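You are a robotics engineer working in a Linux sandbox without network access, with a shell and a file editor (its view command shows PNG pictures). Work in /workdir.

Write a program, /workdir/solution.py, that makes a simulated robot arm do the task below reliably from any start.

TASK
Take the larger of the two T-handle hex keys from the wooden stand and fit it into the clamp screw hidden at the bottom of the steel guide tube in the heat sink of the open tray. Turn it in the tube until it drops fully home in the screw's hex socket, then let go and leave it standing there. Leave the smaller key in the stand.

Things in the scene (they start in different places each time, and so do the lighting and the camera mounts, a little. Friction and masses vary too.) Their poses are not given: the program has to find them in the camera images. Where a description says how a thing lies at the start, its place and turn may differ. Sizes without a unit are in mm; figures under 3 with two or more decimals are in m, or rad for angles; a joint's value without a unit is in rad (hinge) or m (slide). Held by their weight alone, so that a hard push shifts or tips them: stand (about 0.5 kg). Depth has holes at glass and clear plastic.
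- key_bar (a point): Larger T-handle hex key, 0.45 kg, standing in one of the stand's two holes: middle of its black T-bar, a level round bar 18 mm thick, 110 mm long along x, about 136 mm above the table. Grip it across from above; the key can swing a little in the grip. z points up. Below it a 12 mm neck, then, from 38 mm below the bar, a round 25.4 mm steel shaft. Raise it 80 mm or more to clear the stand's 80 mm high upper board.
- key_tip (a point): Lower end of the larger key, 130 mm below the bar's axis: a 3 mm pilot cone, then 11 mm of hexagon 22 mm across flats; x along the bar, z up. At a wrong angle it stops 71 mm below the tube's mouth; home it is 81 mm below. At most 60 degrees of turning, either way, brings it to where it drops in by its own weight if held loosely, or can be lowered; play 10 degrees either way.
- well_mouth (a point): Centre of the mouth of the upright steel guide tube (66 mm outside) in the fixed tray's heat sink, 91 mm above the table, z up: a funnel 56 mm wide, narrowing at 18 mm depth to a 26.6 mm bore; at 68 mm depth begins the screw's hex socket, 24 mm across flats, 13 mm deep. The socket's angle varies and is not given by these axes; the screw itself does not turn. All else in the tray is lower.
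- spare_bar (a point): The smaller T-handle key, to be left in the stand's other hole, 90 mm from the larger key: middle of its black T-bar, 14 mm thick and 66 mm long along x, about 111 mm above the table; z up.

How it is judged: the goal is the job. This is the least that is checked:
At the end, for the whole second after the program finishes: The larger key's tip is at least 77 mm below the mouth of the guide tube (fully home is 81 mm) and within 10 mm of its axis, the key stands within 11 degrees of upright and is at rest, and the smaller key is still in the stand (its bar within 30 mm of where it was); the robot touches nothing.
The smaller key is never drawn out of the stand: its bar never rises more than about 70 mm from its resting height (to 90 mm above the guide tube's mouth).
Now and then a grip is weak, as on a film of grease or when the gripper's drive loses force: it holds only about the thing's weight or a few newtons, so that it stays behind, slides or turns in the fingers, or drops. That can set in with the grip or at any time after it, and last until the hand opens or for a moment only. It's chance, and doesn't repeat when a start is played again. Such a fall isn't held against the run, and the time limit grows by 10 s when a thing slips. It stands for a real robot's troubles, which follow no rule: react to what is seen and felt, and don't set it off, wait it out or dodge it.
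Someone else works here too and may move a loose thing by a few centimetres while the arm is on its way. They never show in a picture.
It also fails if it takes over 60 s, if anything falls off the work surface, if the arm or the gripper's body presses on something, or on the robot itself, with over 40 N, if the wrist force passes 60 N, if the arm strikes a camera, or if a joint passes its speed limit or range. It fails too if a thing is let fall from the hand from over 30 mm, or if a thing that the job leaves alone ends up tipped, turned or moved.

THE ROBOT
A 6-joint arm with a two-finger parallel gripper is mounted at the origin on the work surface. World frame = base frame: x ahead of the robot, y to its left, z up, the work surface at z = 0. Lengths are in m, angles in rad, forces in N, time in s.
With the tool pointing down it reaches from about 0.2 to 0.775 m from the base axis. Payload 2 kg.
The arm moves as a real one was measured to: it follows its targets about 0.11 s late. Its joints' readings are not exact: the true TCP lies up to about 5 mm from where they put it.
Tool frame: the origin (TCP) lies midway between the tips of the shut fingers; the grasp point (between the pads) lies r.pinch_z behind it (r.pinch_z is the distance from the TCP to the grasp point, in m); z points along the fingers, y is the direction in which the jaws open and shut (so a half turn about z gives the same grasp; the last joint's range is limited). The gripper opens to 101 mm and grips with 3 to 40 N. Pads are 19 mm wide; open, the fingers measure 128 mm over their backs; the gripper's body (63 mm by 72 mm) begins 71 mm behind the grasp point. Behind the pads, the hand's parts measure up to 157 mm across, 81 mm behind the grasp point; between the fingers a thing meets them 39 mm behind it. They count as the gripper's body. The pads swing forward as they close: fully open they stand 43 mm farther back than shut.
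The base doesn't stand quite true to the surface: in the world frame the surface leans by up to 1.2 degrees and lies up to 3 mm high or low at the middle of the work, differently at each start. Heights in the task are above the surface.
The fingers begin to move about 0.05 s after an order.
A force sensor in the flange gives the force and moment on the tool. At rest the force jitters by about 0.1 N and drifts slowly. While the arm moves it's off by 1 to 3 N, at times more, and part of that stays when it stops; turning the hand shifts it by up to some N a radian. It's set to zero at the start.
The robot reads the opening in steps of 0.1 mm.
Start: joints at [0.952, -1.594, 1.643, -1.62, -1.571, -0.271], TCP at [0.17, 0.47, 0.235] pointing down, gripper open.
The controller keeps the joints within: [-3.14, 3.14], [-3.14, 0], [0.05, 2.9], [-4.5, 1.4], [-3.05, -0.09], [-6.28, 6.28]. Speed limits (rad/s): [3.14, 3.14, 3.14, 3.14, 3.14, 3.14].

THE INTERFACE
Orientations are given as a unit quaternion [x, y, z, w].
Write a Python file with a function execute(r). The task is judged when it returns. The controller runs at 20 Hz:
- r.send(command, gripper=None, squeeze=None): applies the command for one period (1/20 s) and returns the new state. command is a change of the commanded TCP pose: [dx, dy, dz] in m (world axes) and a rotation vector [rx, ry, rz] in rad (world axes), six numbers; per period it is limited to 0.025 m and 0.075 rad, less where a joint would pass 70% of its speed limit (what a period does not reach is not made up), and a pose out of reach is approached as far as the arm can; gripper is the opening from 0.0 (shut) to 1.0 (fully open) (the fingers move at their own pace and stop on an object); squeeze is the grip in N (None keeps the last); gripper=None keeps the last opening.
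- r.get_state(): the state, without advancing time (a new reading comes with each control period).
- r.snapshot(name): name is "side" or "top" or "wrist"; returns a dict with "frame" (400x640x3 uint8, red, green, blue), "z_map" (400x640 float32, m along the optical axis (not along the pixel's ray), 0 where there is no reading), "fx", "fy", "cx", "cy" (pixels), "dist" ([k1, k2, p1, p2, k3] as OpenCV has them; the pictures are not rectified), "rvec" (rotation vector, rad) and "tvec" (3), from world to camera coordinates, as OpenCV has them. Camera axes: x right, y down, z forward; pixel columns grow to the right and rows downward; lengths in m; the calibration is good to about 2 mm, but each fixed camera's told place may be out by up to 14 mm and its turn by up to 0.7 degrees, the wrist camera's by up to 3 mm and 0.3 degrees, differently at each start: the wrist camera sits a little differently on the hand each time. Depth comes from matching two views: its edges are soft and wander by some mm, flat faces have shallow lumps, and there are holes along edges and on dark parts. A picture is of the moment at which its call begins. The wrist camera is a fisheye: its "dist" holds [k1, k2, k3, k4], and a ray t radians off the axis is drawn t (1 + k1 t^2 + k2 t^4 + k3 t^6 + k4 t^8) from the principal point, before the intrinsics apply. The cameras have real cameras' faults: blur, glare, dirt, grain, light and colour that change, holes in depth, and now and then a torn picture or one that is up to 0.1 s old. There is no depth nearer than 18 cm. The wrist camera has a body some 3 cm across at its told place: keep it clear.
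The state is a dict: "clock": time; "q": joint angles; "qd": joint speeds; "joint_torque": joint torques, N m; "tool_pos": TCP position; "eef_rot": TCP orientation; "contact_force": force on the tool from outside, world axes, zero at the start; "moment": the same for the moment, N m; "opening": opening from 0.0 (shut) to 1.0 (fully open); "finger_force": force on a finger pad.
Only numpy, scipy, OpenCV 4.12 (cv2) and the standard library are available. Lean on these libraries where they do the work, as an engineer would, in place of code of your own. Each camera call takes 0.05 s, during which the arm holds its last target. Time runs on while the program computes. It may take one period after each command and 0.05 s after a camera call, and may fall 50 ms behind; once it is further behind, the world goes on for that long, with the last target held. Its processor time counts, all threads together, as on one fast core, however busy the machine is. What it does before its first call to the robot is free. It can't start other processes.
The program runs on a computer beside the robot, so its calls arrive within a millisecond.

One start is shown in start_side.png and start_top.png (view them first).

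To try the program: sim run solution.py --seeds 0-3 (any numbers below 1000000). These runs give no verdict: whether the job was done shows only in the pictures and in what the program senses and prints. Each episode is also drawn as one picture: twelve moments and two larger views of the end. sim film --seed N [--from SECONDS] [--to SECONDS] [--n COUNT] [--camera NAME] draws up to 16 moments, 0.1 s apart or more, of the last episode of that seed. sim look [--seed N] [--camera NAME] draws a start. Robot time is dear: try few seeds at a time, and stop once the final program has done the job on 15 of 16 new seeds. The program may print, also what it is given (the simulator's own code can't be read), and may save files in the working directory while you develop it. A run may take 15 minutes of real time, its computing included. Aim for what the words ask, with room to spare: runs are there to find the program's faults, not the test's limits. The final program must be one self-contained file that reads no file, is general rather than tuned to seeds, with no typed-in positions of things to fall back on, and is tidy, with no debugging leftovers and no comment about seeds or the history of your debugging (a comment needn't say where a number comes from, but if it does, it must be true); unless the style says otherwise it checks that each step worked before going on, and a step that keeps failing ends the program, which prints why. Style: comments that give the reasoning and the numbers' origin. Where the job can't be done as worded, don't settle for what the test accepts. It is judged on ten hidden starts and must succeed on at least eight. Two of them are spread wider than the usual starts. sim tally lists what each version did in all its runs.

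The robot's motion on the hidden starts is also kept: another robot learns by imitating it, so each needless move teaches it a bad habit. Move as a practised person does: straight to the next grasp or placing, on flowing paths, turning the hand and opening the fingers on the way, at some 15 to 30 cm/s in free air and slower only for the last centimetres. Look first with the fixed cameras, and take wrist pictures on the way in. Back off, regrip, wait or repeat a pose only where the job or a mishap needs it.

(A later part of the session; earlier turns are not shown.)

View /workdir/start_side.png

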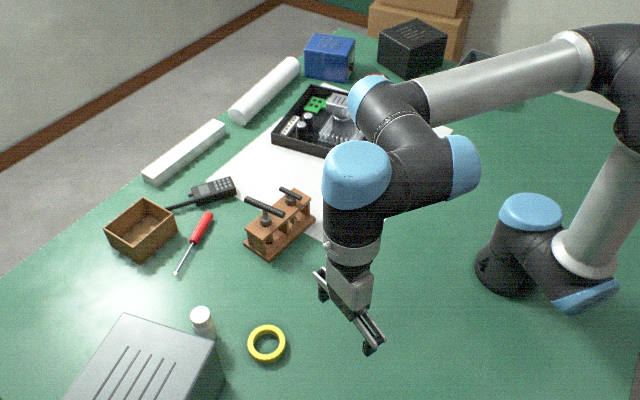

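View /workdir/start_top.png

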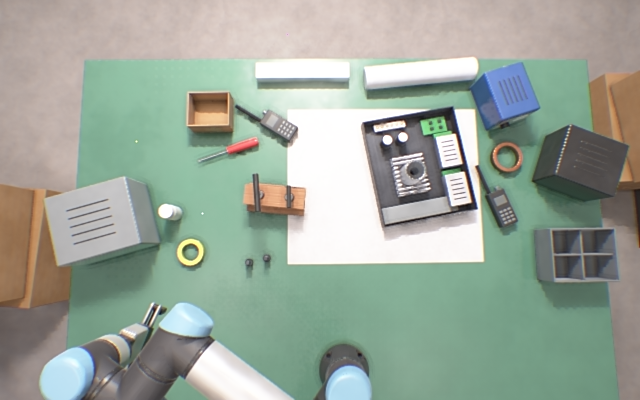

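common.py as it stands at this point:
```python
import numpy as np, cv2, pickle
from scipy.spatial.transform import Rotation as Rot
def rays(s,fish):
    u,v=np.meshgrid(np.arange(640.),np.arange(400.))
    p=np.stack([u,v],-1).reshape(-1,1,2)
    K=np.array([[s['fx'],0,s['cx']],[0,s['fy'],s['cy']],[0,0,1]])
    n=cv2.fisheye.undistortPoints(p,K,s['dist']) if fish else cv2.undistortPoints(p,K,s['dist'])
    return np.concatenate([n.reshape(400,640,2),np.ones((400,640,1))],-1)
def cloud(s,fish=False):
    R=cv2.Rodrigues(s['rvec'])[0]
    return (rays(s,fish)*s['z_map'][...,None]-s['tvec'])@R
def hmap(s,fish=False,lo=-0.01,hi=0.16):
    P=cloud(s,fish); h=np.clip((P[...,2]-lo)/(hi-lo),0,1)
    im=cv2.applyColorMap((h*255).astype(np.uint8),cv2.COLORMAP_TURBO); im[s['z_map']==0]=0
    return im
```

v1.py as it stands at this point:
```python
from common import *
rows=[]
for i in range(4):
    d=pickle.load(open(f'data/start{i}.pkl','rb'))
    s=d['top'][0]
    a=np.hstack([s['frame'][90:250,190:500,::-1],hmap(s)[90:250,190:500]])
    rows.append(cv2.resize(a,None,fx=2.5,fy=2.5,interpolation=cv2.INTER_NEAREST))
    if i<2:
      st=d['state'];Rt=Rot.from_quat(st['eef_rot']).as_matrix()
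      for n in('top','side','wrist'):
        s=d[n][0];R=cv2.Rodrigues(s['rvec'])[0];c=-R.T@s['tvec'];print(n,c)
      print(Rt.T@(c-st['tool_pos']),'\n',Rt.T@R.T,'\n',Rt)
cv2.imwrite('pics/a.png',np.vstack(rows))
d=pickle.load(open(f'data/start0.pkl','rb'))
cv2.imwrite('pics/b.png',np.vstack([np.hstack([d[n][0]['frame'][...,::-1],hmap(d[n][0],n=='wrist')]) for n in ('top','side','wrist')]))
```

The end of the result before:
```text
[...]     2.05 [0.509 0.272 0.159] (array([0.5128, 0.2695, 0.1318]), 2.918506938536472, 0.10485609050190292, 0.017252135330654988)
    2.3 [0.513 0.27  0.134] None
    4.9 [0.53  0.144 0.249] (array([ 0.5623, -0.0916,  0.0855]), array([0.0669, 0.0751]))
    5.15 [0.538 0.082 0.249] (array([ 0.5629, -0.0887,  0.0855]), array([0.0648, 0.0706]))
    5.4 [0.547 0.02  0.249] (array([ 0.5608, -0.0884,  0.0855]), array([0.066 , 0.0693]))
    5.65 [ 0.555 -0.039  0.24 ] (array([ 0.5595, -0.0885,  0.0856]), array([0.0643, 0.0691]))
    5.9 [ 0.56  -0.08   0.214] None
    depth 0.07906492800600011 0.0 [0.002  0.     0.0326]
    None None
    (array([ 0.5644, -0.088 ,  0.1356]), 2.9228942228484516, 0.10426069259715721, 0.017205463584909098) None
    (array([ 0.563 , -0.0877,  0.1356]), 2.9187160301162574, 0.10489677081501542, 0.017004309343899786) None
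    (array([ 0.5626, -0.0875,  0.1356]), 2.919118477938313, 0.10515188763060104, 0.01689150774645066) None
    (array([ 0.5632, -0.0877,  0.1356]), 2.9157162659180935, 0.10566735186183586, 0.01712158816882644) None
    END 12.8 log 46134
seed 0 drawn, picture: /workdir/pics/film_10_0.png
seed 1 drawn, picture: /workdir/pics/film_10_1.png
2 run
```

```bash
cd /workdir; cat > lg.py <<'E'
import sys,pickle,numpy as np
from scipy.spatial.transform import Rotation as R
log,shots=pickle.load(open(f'data/run{sys.argv[1]}.pkl','rb'))
a,b=float(sys.argv[2]),float(sys.argv[3]); n=int(sys.argv[4]) if len(sys.argv)>4 else 1
f=lambda v,p=1,w=6:' '.join(f'{x:{w}.{p}f}' for x in v)
cmd=shots[0][1]['tool_pos'].copy()
for i,(c,g,s,st) in enumerate(log):
    cmd=cmd+c[:3]
    if a<=st['clock']<=b and i%n==0:
        x=R.from_quat(st['eef_rot']).apply([1,0,0])
        print(f"{st['clock']:5.2f} p{f(st['tool_pos']*1e3)} e{f((cmd-st['tool_pos'])*1e3,1,5)} y{np.degrees(np.arctan2(x[1],x[0])):6.1f} F{f(st['contact_force'],1,5)} M{f(st['moment'],2,5)} o{st['opening']*101:5.1f} ff{st['finger_force']:5.1f}")
E
cat > sh.py <<'E'
import sys
from common import *
log,shots=pickle.load(open(f'data/run{sys.argv[1]}.pkl','rb'))
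ims=[]
for t in sys.argv[2:]:
    n,st,s=min([x for x in shots if x[0]=='wrist'],key=lambda x:abs(x[1]['clock']-float(t)))
    a=np.hstack([s['frame'][90:300,220:480,::-1],hmap(s,True)[90:300,220:480]]); a=cv2.resize(a,None,fx=1.7,fy=1.7)
    cv2.putText(a,f"{st['clock']:.2f}",(5,20),0,.7,(255,255,255),2); ims.append(a)
if len(ims)%2: ims.append(ims[0]*0)
cv2.imwrite('pics/a.png',np.vstack([np.hstack(ims[i:i+2]) for i in range(0,len(ims),2)]))
E
python3 lg.py 65711 2 4.2; python3 lg.py 65711 4.2 13 2;python3 lg.py 65711 17.3 18.2 1; python3 sh.py 65711 1.3 1.8 2.05 5.55 5.8 6.05 18.4 19.2
```

View /workdir/pics/a.png

View /workdir/pics/film_10_0.png

```text
 2.00 p 480.7  409.9  138.4 e  0.5  -0.2  -9.8 y   1.9 F  6.7  -6.8  -0.2 M-0.22 -0.22 -0.07 o 55.6 ff  0.0
 2.05 p 481.1  409.8  133.6 e  0.3  -0.1 -11.3 y   1.9 F  8.1  -6.9   0.2 M-0.24 -0.25 -0.08 o 55.6 ff  0.0
 2.15 p 481.1  409.6  124.6 e  0.3   0.1  -2.2 y   1.9 F  6.5  -6.0  -2.0 M-0.22 -0.22 -0.09 o 55.6 ff  0.0
 2.20 p 481.2  409.6  123.0 e  0.2   0.1  -0.7 y   1.9 F  6.5  -6.5  -0.7 M-0.21 -0.23 -0.09 o 50.5 ff  0.0
 2.25 p 481.3  409.7  122.5 e  0.1   0.1  -0.2 y   1.9 F  6.3  -6.4  -0.3 M-0.22 -0.22 -0.07 o 44.1 ff  0.0
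 2.30 p 481.3  409.7  122.4 e  0.1   0.0  -0.0 y   1.9 F  6.0  -6.1  -0.2 M-0.21 -0.21 -0.07 o 37.8 ff  0.0
 2.35 p 481.4  409.7  122.3 e  0.0   0.0  -0.0 y   1.9 F  6.3  -6.6  -0.1 M-0.23 -0.23 -0.08 o 31.4 ff  0.0
 2.40 p 481.4  409.7  122.3 e  0.0  -0.0   0.0 y   1.9 F  6.2  -6.3  -0.3 M-0.23 -0.21 -0.08 o 25.1 ff  0.0
 2.45 p 481.4  409.8  122.3 e  0.0  -0.1  -0.0 y   1.9 F  5.9  -6.2  -0.3 M-0.22 -0.15 -0.06 o 18.8 ff  0.0
 2.50 p 481.6  409.9  122.7 e -0.2  -0.1  -0.4 y   1.9 F  6.3  -6.8   1.6 M-0.24 -0.16 -0.08 o 16.1 ff 36.0
 2.55 p 481.5  409.8  122.6 e -0.2  -0.1  -0.3 y   1.9 F  6.5  -7.0   2.2 M-0.24 -0.18 -0.09 o 16.1 ff 36.2
 2.60 p 481.6  409.8  122.6 e -0.2  -0.1  -0.3 y   1.9 F  6.5  -6.8   2.5 M-0.25 -0.19 -0.07 o 16.1 ff 36.2
 2.65 p 481.5  409.8  122.7 e -0.2  -0.1  -0.3 y   1.9 F  6.8  -6.8   2.2 M-0.24 -0.19 -0.08 o 16.1 ff 36.2
 2.70 p 481.5  409.8  122.6 e -0.2  -0.1  -0.3 y   1.9 F  6.7  -6.7   2.3 M-0.25 -0.19 -0.07 o 16.1 ff 36.2
 2.75 p 481.5  409.8  122.6 e -0.2  -0.1  -0.3 y   1.9 F  6.3  -6.9   2.4 M-0.25 -0.19 -0.08 o 16.1 ff 36.2
 2.80 p 481.6  409.8  122.7 e -0.2  -0.1  -0.3 y   1.9 F  6.8  -6.9   2.4 M-0.25 -0.20 -0.07 o 16.1 ff 36.2
 2.85 p 481.5  409.8  122.7 e -0.2  -0.1  -0.3 y   1.9 F  6.4  -7.0   2.3 M-0.25 -0.19 -0.08 o 16.1 ff 36.2
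 2.90 p 481.6  409.8  122.6 e -0.2  -0.1  -0.3 y   1.9 F  6.8  -7.0   2.3 M-0.26 -0.19 -0.09 o 16.1 ff 36.2
 2.95 p 481.5  409.8  122.6 e -0.2  -0.1  -0.3 y   1.9 F  6.6  -6.9   2.3 M-0.26 -0.19 -0.08 o 16.1 ff 36.2
 3.00 p 481.6  409.8  122.6 e -0.2  -0.1  -0.3 y   1.9 F  6.7  -7.2   2.3 M-0.26 -0.19 -0.07 o 16.1 ff 36.2
 3.05 p 481.5  409.8  122.6 e -0.2  -0.1  -0.3 y   1.9 F  6.8  -6.9   2.3 M-0.26 -0.20 -0.08 o 16.1 ff 36.2
 3.10 p 481.5  409.8  122.6 e -0.2  -0.1  -0.3 y   1.9 F  6.7  -6.8   2.4 M-0.26 -0.20 -0.09 o 16.1 ff 36.2
 3.15 p 481.5  409.8  122.7 e -0.1  -0.1   1.9 y   1.9 F  6.9  -6.9   0.0 M-0.24 -0.22 -0.08 o 16.1 ff 35.9
 3.20 p 481.2  409.6  123.2 e  0.2   0.1   5.9 y   1.9 F  6.6  -7.1  -6.8 M-0.20 -0.28 -0.09 o 16.1 ff 35.2
 3.25 p 480.9  409.5  125.2 e  0.5   0.3  10.6 y   1.9 F  7.0  -7.2  -6.3 M-0.24 -0.19 -0.08 o 16.1 ff 35.2
 3.30 p 480.8  409.4  129.6 e  0.6   0.3  15.2 y   1.9 F  6.6  -7.1  -8.0 M-0.24 -0.18 -0.07 o 16.1 ff 35.2
 3.35 p 480.9  409.4  136.3 e  0.5   0.3  18.5 y   1.9 F  6.4  -8.4  -6.5 M-0.24 -0.25 -0.08 o 16.1 ff 35.2
 3.40 p 481.0  409.5  144.8 e  0.4   0.2  20.1 y   1.9 F  5.5  -7.2  -5.6 M-0.21 -0.17 -0.07 o 16.1 ff 35.3
 3.45 p 481.1  409.6  154.2 e  0.3   0.1  20.6 y   1.9 F  6.2  -6.6  -4.2 M-0.20 -0.23 -0.08 o 16.1 ff 35.3
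 3.50 p 481.2  409.6  164.1 e  0.2   0.1  20.7 y   1.9 F  7.6  -6.0  -6.6 M-0.21 -0.25 -0.09 o 16.1 ff 35.3
 3.55 p 481.3  409.7  174.1 e  0.1   0.0  20.7 y   1.9 F  6.9  -7.6  -6.9 M-0.22 -0.19 -0.07 o 16.1 ff 35.3
 3.60 p 481.3  409.7  184.1 e  0.1   0.0  20.7 y   1.9 F  5.8  -7.3  -7.4 M-0.28 -0.22 -0.07 o 16.1 ff 35.3
 3.65 p 481.3  409.7  194.1 e  0.1   0.0  20.7 y   1.9 F  6.0  -6.4  -6.3 M-0.21 -0.22 -0.07 o 16.1 ff 35.3
 3.70 p 481.3  409.7  204.1 e  0.1   0.0  20.5 y   1.9 F  6.9  -7.4  -5.4 M-0.23 -0.22 -0.08 o 16.1 ff 35.3
 3.75 p 481.3  409.7  214.0 e  0.1  -0.0  19.2 y   1.9 F  6.7  -6.6  -6.2 M-0.22 -0.21 -0.08 o 16.1 ff 35.3
 3.80 p 481.4  409.6  223.4 e  0.2  -2.1  17.9 y   1.9 F  7.2  -6.9  -4.4 M-0.11 -0.22 -0.08 o 16.1 ff 35.3
 3.85 p 481.5  408.8  232.2 e  0.7  -5.6  16.6 y   1.9 F  7.1  -6.2  -4.5 M 0.01 -0.17 -0.08 o 16.1 ff 35.3
 3.90 p 481.7  406.4  240.3 e  1.1  -9.5  15.1 y   1.9 F  6.8  -5.9  -6.3 M 0.09 -0.17 -0.07 o 16.1 ff 35.3
 3.95 p 482.2  402.0  247.6 e  1.6 -13.2  12.8 y   2.0 F  6.5  -5.0  -5.3 M 0.07 -0.17 -0.09 o 16.1 ff 35.3
 4.00 p 482.9  395.8  253.9 e  1.9 -16.3   9.6 y   2.0 F  5.5  -4.3  -4.8 M 0.07 -0.18 -0.08 o 16.1 ff 35.3
 4.05 p 483.8  388.1  258.7 e  2.1 -18.7   5.9 y   2.0 F  6.8  -5.4  -4.4 M 0.00 -0.20 -0.08 o 16.1 ff 35.3
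 4.10 p 484.9  379.0  261.8 e  2.3 -20.7   1.8 y   2.0 F  7.0  -6.8  -4.1 M-0.08 -0.20 -0.08 o 16.1 ff 35.3
 4.15 p 486.1  369.0  262.9 e  2.4 -22.6  -2.3 y   1.9 F  6.9  -6.0  -4.3 M-0.02 -0.22 -0.08 o 16.1 ff 35.3
 4.20 p 487.3  358.0  262.1 e  2.5 -23.9  -3.1 y   1.9 F  7.7  -6.7  -3.4 M-0.08 -0.22 -0.08 o 16.1 ff 35.3
 4.25 p 488.5  346.2  260.4 e  2.7 -24.5  -2.2 y   1.9 F  7.6  -7.2  -4.5 M-0.14 -0.25 -0.10 o 16.1 ff 35.3
 4.35 p 491.1  321.7  258.0 e  2.8 -24.9  -0.4 y   1.9 F  7.0  -7.9  -7.2 M-0.23 -0.22 -0.08 o 16.1 ff 35.3
 4.45 p 493.9  296.9  257.2 e  2.8 -24.9   0.2 y   1.9 F  7.6  -6.0  -6.6 M-0.23 -0.22 -0.09 o 16.1 ff 35.3
 4.55 p 496.7  272.1  257.0 e  2.8 -25.0   0.4 y   1.9 F  7.8  -5.2  -6.5 M-0.20 -0.22 -0.07 o 16.1 ff 35.3
 4.65 p 499.5  247.2  256.9 e  2.8 -25.0   0.4 y   1.9 F  7.6  -6.7  -5.9 M-0.22 -0.22 -0.08 o 16.1 ff 35.3
 4.75 p 502.3  222.4  256.9 e  2.8 -25.0   0.4 y   1.9 F  6.4  -8.1  -4.7 M-0.24 -0.23 -0.08 o 16.1 ff 35.3
 4.85 p 505.0  197.6  256.9 e  2.8 -25.0   0.4 y   1.9 F  7.0  -7.9  -6.1 M-0.22 -0.22 -0.09 o 16.1 ff 35.3
 4.95 p 507.8  172.8  256.9 e  2.8 -25.0   0.4 y   1.9 F  7.5  -6.6  -5.5 M-0.21 -0.23 -0.09 o 16.1 ff 35.3
 5.05 p 510.6  147.9  256.9 e  2.8 -25.1   0.4 y   1.9 F  6.7  -7.0  -5.9 M-0.21 -0.22 -0.08 o 16.1 ff 35.3
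 5.15 p 513.3  123.1  256.9 e  2.8 -25.1   0.4 y   1.9 F  3.9  -7.3  -6.3 M-0.20 -0.19 -0.07 o 16.1 ff 35.3
 5.25 p 516.1   98.3  256.9 e  2.8 -25.1   0.4 y   1.9 F  6.4  -9.4  -4.7 M-0.23 -0.22 -0.07 o 16.1 ff 35.3
 5.40 p 520.8   56.4  256.9 e  2.4 -20.5   0.5 y   1.9 F  6.4  -9.0  -7.4 M-1.20 -0.40 -0.10 o 16.1 ff 35.4
 5.50 p 523.2   35.5  256.9 e  3.0 -24.4   0.4 y   1.9 F  5.5  -7.1  -5.5 M-0.25 -0.15 -0.07 o 16.1 ff 35.5
 5.65 p 528.3   -5.6  256.9 e  2.4 -20.5   0.5 y   1.9 F  6.4  -9.7  -4.5 M-1.18 -0.41 -0.08 o 16.1 ff 35.6
 5.75 p 530.7  -26.5  256.7 e  2.9 -24.1  -2.1 y   1.9 F  7.0  -7.0  -4.0 M-0.25 -0.16 -0.08 o 16.1 ff 35.7
 5.90 p 535.5  -66.1  247.4 e  2.1 -18.2  -7.6 y   1.9 F  6.6 -11.8  -4.4 M-1.16 -0.34 -0.09 o 16.1 ff 35.7
 6.00 p 537.5  -84.1  239.0 e  1.9 -17.7 -10.2 y   1.9 F  8.5  -6.1  -4.5 M-0.41 -0.30 -0.08 o 16.1 ff 35.8
 6.15 p 540.1 -110.8  221.3 e  1.4  -9.8  -7.0 y   1.9 F  7.2  -8.0  -5.6 M-0.76 -0.37 -0.09 o 16.1 ff 35.7
 6.25 p 541.1 -119.7  214.2 e  0.7  -4.0  -2.9 y   1.9 F  6.3  -7.9  -5.8 M-0.52 -0.33 -0.08 o 16.1 ff 35.8
 6.35 p 541.3 -123.0  211.2 e  0.5  -0.6   0.2 y   1.9 F  6.8  -6.4  -5.0 M-0.25 -0.16 -0.09 o 16.1 ff 35.8
 6.45 p 541.5 -123.5  210.8 e  0.3  -0.2   0.5 y   1.9 F  7.0  -6.3  -4.8 M-0.19 -0.23 -0.08 o 16.1 ff 35.8
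 6.55 p 541.6 -123.6  210.3 e  0.2  -0.1  -1.9 y   1.9 F  6.5  -6.8  -4.6 M-0.19 -0.26 -0.08 o 16.1 ff 35.8
 6.65 p 541.6 -123.6  207.9 e  0.2  -0.1  -2.5 y   1.9 F  7.2  -6.6  -5.1 M-0.18 -0.22 -0.08 o 16.1 ff 35.8
 6.75 p 541.6 -123.6  204.9 e  0.2  -0.1  -2.5 y   1.9 F  6.7  -6.4  -4.8 M-0.18 -0.21 -0.09 o 16.1 ff 35.8
 6.85 p 541.6 -123.6  201.9 e  0.2  -0.1  -2.5 y   1.9 F  7.2  -6.6  -5.1 M-0.20 -0.22 -0.07 o 16.1 ff 35.8
 6.95 p 541.5 -123.6  198.9 e  0.3  -0.1  -2.1 y   1.9 F  6.3  -6.8  -4.3 M-0.20 -0.23 -0.08 o 16.1 ff 35.8
 7.05 p 541.5 -123.5  196.3 e  0.3  -0.2  -2.4 y   1.9 F  6.6  -7.4  -4.8 M-0.22 -0.21 -0.08 o 16.1 ff 35.8
 7.15 p 541.5 -123.5  193.5 e  0.2  -0.2  -2.5 y   1.9 F  6.7  -6.5  -4.1 M-0.20 -0.22 -0.08 o 16.1 ff 35.8
 7.25 p 541.5 -123.6  190.6 e  0.3  -0.1  -2.4 y   1.9 F  7.2  -6.7  -6.2 M-0.22 -0.24 -0.09 o 16.1 ff 35.8
 7.35 p 541.5 -123.6  187.7 e  0.3  -0.2  -2.5 y   1.9 F  7.4  -7.1  -4.7 M-0.23 -0.23 -0.08 o 16.1 ff 35.8
 7.45 p 541.5 -123.6  184.8 e  0.3  -0.1  -2.5 y   1.9 F  7.3  -7.2  -5.5 M-0.24 -0.24 -0.09 o 16.1 ff 35.8
 7.55 p 541.6 -123.6  181.9 e  0.2  -0.1  -2.6 y   1.9 F  8.3  -6.0  -4.0 M-0.17 -0.57 -0.09 o 16.1 ff 35.9
 7.65 p 541.7 -123.6  179.1 e  0.1  -0.1  -2.2 y   1.9 F  8.1  -7.1  -5.0 M-0.32 -0.69 -0.09 o 16.1 ff 35.8
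 7.75 p 541.8 -123.6  176.5 e  0.1  -0.1  -2.5 y   1.9 F  8.0  -6.5  -4.9 M-0.25 -0.71 -0.09 o 16.1 ff 35.8
 7.85 p 541.8 -123.6  173.6 e  0.1  -0.1  -2.6 y   1.9 F  8.6  -6.8  -4.3 M-0.23 -0.72 -0.09 o 16.1 ff 35.8
 7.95 p 541.8 -123.6  170.6 e  0.2  -0.2  -2.5 y   1.9 F  7.7  -6.7  -4.6 M-0.21 -0.70 -0.08 o 16.1 ff 35.8
 8.05 p 541.9 -123.6  167.8 e  0.1  -0.1  -2.5 y   1.9 F  8.6  -6.1  -5.0 M-0.25 -0.78 -0.08 o 16.1 ff 35.8
 8.15 p 541.9 -123.6  164.9 e  0.2  -0.1  -2.5 y   1.9 F  7.8  -7.0  -4.5 M-0.25 -0.77 -0.08 o 16.1 ff 35.8
 8.25 p 542.0 -123.6  162.1 e  0.1  -0.1  -2.5 y   1.9 F  7.7  -7.7  -4.1 M-0.21 -0.77 -0.08 o 16.1 ff 35.8
 8.35 p 542.0 -123.6  159.2 e  0.1  -0.2  -2.4 y   1.9 F  7.6  -7.9  -3.8 M-0.21 -0.79 -0.09 o 16.1 ff 35.8
 8.45 p 542.1 -123.7  156.6 e  0.1  -0.2  -2.3 y   1.9 F  7.8  -6.5  -4.0 M-0.15 -0.79 -0.08 o 16.1 ff 35.8
 8.55 p 542.1 -123.7  154.0 e  0.1  -0.2  -2.5 y   1.9 F  8.3  -6.3  -4.7 M-0.11 -0.83 -0.09 o 16.1 ff 35.8
 8.65 p 542.2 -123.7  151.2 e  0.1  -0.2  -2.7 y   1.9 F  8.1  -7.6  -4.8 M-0.10 -0.81 -0.09 o 16.1 ff 35.8
 8.75 p 542.3 -123.7  148.2 e  0.1  -0.2  -2.6 y   1.9 F  9.0  -6.0  -4.8 M-0.05 -0.85 -0.09 o 16.1 ff 35.8
 8.85 p 542.3 -123.7  145.3 e  0.2  -0.2  -2.7 y   1.9 F  8.0  -5.9  -4.8 M-0.00 -0.84 -0.08 o 16.1 ff 35.8
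 8.95 p 542.4 -123.7  142.4 e  0.1  -0.2  -2.7 y   1.9 F  6.9  -7.1  -4.6 M 0.00 -0.81 -0.09 o 16.1 ff 35.8
 9.05 p 542.5 -123.7  139.4 e  0.1  -0.2  -2.4 y   1.9 F  7.4  -7.1  -5.0 M 0.02 -0.84 -0.08 o 16.1 ff 35.8
 9.15 p 542.5 -123.7  136.6 e  0.0  -0.3  -1.6 y   1.9 F  8.8  -6.0  -4.6 M 0.09 -0.90 -0.08 o 16.1 ff 35.8
 9.25 p 542.5 -123.6  134.8 e  0.2  -0.3  -0.5 y   1.9 F  8.4  -6.2  -3.9 M 0.09 -0.91 -0.07 o 16.1 ff 35.8
 9.35 p 542.6 -123.6  134.0 e  0.1  -0.3  -0.4 y   1.9 F  9.2  -6.0  -4.2 M 0.10 -0.89 -0.09 o 16.1 ff 35.8
 9.45 p 542.7 -123.6  133.3 e  0.2  -0.3  -0.3 y   1.9 F  8.3  -6.0  -4.4 M 0.10 -0.83 -0.08 o 16.1 ff 35.8
 9.55 p 542.8 -123.6  132.6 e  0.1  -0.3  -0.4 y   1.9 F  8.5  -6.3  -4.8 M 0.09 -0.81 -0.08 o 16.1 ff 35.8
 9.65 p 542.9 -123.6  131.9 e  0.1  -0.3  -0.4 y   1.9 F  8.2  -7.0  -4.3 M 0.08 -0.79 -0.07 o 16.1 ff 35.8
 9.75 p 542.9 -123.6  131.1 e  0.1  -0.3  -0.4 y   1.9 F  8.1  -7.2  -4.5 M 0.09 -0.77 -0.09 o 16.1 ff 35.9
 9.85 p 543.1 -123.7  130.5 e  0.0  -0.2  -0.4 y   1.9 F  8.1  -6.8  -0.1 M 0.05 -0.61 -0.09 o 16.1 ff 36.3
 9.95 p 543.2 -123.8  130.4 e -0.1  -0.1   0.1 y   1.4 F  7.3  -7.1   1.2 M-0.02 -0.49 -0.07 o 16.1 ff 36.5
10.05 p 543.2 -123.8  130.5 e -0.1  -0.1   0.2 y  -0.4 F  6.9  -5.6  -1.1 M 0.04 -0.47 -0.07 o 16.1 ff 36.4
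10.15 p 543.1 -123.8  130.5 e  0.0  -0.1   0.1 y  -2.7 F  8.3  -6.2  -1.6 M-0.01 -0.52 -0.09 o 16.1 ff 36.2
10.25 p 543.1 -123.8  130.5 e  0.0  -0.1  -0.1 y  -4.9 F  6.8  -7.5  -1.2 M-0.07 -0.48 -0.08 o 16.1 ff 36.2
10.35 p 543.2 -123.9  130.4 e  0.0  -0.2   0.0 y  -7.2 F  7.1  -8.7  -0.5 M-0.09 -0.43 -0.08 o 16.1 ff 36.3
10.45 p 543.2 -124.0  130.4 e  0.0  -0.1   0.1 y  -9.5 F  7.2  -7.2  -1.6 M-0.07 -0.42 -0.09 o 16.1 ff 36.3
10.55 p 543.2 -124.0  130.4 e  0.0  -0.2   0.1 y -11.8 F  7.4  -8.6  -0.7 M-0.11 -0.39 -0.08 o 16.1 ff 36.3
10.65 p 543.2 -124.1  130.4 e  0.1  -0.3   0.1 y -14.1 F  8.4  -9.6  -1.2 M-0.10 -0.52 -0.10 o 16.1 ff 36.2
10.75 p 543.3 -124.3  130.3 e  0.2  -0.5   0.1 y -16.4 F  7.0  -9.4  -1.7 M 0.00 -0.49 -0.09 o 16.1 ff 36.1
10.85 p 543.3 -124.5  130.0 e  0.1  -0.6   0.0 y -18.7 F  7.6  -8.7  -4.4 M 0.19 -0.63 -0.10 o 16.1 ff 35.9
10.95 p 543.3 -124.7  129.6 e  0.2  -0.6  -0.3 y -21.0 F  8.6  -8.8  -4.9 M 0.31 -0.60 -0.11 o 16.1 ff 35.9
11.05 p 543.4 -124.9  128.9 e  0.3  -0.7  -0.4 y -23.3 F  8.4  -8.8  -4.3 M 0.38 -0.54 -0.12 o 16.1 ff 35.9
11.15 p 543.5 -125.1  128.1 e  0.2  -0.8  -0.4 y -25.5 F  6.6  -9.0  -5.1 M 0.43 -0.48 -0.11 o 16.1 ff 35.9
11.25 p 543.6 -125.3  127.3 e  0.2  -0.8  -0.4 y -27.8 F  6.8  -8.9  -4.2 M 0.57 -0.49 -0.11 o 16.1 ff 35.9
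11.35 p 543.5 -125.5  126.4 e  0.1  -0.8  -0.3 y -30.1 F  6.3  -8.4  -4.2 M 0.74 -0.51 -0.11 o 16.1 ff 35.9
11.45 p 543.6 -125.7  125.8 e  0.1  -0.9  -0.3 y -32.4 F  7.7  -8.5  -4.2 M 0.99 -0.66 -0.10 o 16.1 ff 36.1
11.55 p 543.7 -125.7  125.2 e  0.0  -0.9  -0.3 y -34.7 F  8.1  -6.8  -2.2 M 1.39 -0.79 -0.07 o 16.1 ff 36.2
11.65 p 543.8 -125.7  124.7 e -0.1  -1.0  -0.0 y -37.0 F  8.3  -6.3  -0.6 M 1.74 -0.84 -0.05 o 16.1 ff 36.4
11.75 p 543.8 -125.6  124.5 e -0.1  -1.1   0.2 y -39.3 F  8.5  -7.0  -2.4 M 1.91 -0.89 -0.01 o 16.1 ff 36.3
11.85 p 543.9 -125.5  124.3 e -0.0  -1.2   0.0 y -41.6 F  8.0  -6.0  -1.8 M 2.15 -0.87 -0.01 o 16.1 ff 36.4
11.95 p 544.0 -125.3  124.1 e -0.0  -1.3   0.1 y -43.8 F  9.2  -5.2  -1.4 M 2.37 -0.79  0.03 o 16.1 ff 36.6
12.05 p 544.1 -125.3  123.9 e -0.0  -1.3   0.1 y -46.1 F  6.5  -5.1  -1.3 M 2.34 -0.54  0.14 o 16.1 ff 36.9
12.15 p 544.1 -125.3  123.8 e -0.1  -1.3   0.2 y -47.9 F  7.1  -5.7   0.0 M 2.28 -0.40  0.19 o 16.1 ff 37.3
12.25 p 544.1 -125.3  123.8 e -0.1  -1.3   0.3 y -48.3 F  6.4  -5.3  -1.0 M 2.23 -0.43  0.23 o 16.1 ff 37.2
12.35 p 544.1 -125.2  123.8 e -0.1  -1.3   0.2 y -48.4 F  6.4  -5.4  -1.5 M 2.21 -0.50  0.23 o 16.1 ff 37.1
12.45 p 544.1 -125.3  123.8 e -0.1  -1.2   0.2 y -48.4 F  5.7  -5.4   0.1 M 2.24 -0.38  0.22 o 16.1 ff 37.3
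12.55 p 544.1 -125.2  123.8 e -0.1  -1.2   0.4 y -48.4 F  6.5  -5.7  -1.0 M 2.14 -0.54  0.23 o 16.1 ff 37.2
12.65 p 544.0 -125.2  123.8 e -0.1  -1.3   0.2 y -48.4 F  6.8  -5.8  -1.7 M 2.08 -0.62  0.22 o 16.1 ff 37.1
12.75 p 544.0 -125.2  123.8 e -0.1  -1.2   0.2 y -48.4 F  5.9  -5.5   0.1 M 2.17 -0.42  0.21 o 16.1 ff 37.3
12.85 p 544.1 -125.2  123.8 e -0.1  -1.2   0.3 y -48.4 F  6.3  -5.6  -0.5 M 2.13 -0.49  0.22 o 16.1 ff 37.3
12.95 p 544.0 -125.2  123.8 e -0.1  -1.2   0.3 y -48.4 F  6.8  -6.1  -2.1 M 2.01 -0.66  0.21 o 16.1 ff 37.1
17.30 p 544.0 -125.2  123.8 e -0.2  -1.2   0.1 y -48.4 F  6.1  -6.4   0.9 M 2.09 -0.44  0.19 o 16.1 ff 37.4
17.35 p 544.0 -125.2  123.8 e -0.2  -1.2   0.3 y -48.4 F  6.4  -6.4   0.2 M 2.08 -0.48  0.19 o 16.1 ff 37.4
17.40 p 543.9 -125.2  123.8 e -0.1  -1.2   0.3 y -48.4 F  6.6  -6.8  -1.1 M 1.99 -0.64  0.20 o 16.1 ff 37.2
17.45 p 543.9 -125.2  123.8 e -0.1  -1.2   0.3 y -48.4 F  7.0  -7.0  -2.2 M 1.93 -0.76  0.20 o 16.1 ff 37.0
17.50 p 543.9 -125.2  123.8 e -0.1  -1.2   0.3 y -48.4 F  7.0  -7.3  -2.5 M 1.92 -0.78  0.21 o 16.1 ff 37.0
17.55 p 543.7 -125.6  123.7 e  0.1  -0.7   0.4 y -48.5 F  4.7 -14.4  -1.2 M-0.56 -0.13 -0.14 o 21.2 ff  0.0
17.60 p 543.8 -126.2  124.0 e  0.0  -0.2   0.1 y -48.5 F  4.4 -14.2  -1.6 M-0.48 -0.14 -0.15 o 27.5 ff  0.0
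17.65 p 543.8 -126.3  124.1 e -0.0  -0.1   0.0 y -48.5 F  4.3 -14.4  -1.6 M-0.48 -0.12 -0.13 o 33.9 ff  0.0
17.70 p 543.8 -126.3  124.1 e  0.0  -0.0   0.0 y -48.5 F  4.3 -14.2  -1.3 M-0.47 -0.13 -0.15 o 40.3 ff  0.0
17.75 p 543.8 -126.4  124.1 e  0.0  -0.0  -0.0 y -48.5 F  4.2 -14.1  -1.3 M-0.46 -0.11 -0.15 o 46.5 ff  0.0
17.80 p 543.8 -126.4  124.1 e  0.0  -0.0  -0.0 y -48.5 F  4.2 -13.8  -1.3 M-0.47 -0.14 -0.14 o 50.4 ff  0.0
17.85 p 543.8 -126.4  124.1 e  0.0  -0.0  -0.0 y -48.5 F  4.1 -13.9  -1.7 M-0.46 -0.13 -0.14 o 50.5 ff  0.0
17.90 p 543.8 -126.4  124.1 e  0.0  -0.0   0.0 y -48.5 F  4.2 -14.0  -1.3 M-0.48 -0.13 -0.15 o 50.5 ff  0.0
17.95 p 543.8 -126.4  124.1 e -0.0  -0.0  -0.0 y -48.5 F  4.2 -14.0  -1.4 M-0.46 -0.14 -0.14 o 50.5 ff  0.0
18.00 p 543.7 -126.3  124.2 e  0.1  -0.0   2.2 y -48.5 F  4.3 -13.7  -1.6 M-0.47 -0.13 -0.15 o 50.5 ff  0.0
18.05 p 543.7 -126.3  125.0 e  0.1  -0.1   5.9 y -48.5 F  4.9 -13.9  -1.3 M-0.45 -0.16 -0.15 o 50.5 ff  0.0
18.10 p 543.6 -126.3  127.5 e  0.2  -0.1  10.1 y -48.5 F  4.2 -14.7  -1.5 M-0.48 -0.16 -0.15 o 50.5 ff  0.0
18.15 p 543.6 -126.3  132.0 e  0.2  -0.1  14.6 y -48.5 F  4.3 -14.5  -2.3 M-0.48 -0.17 -0.16 o 50.5 ff  0.0
```

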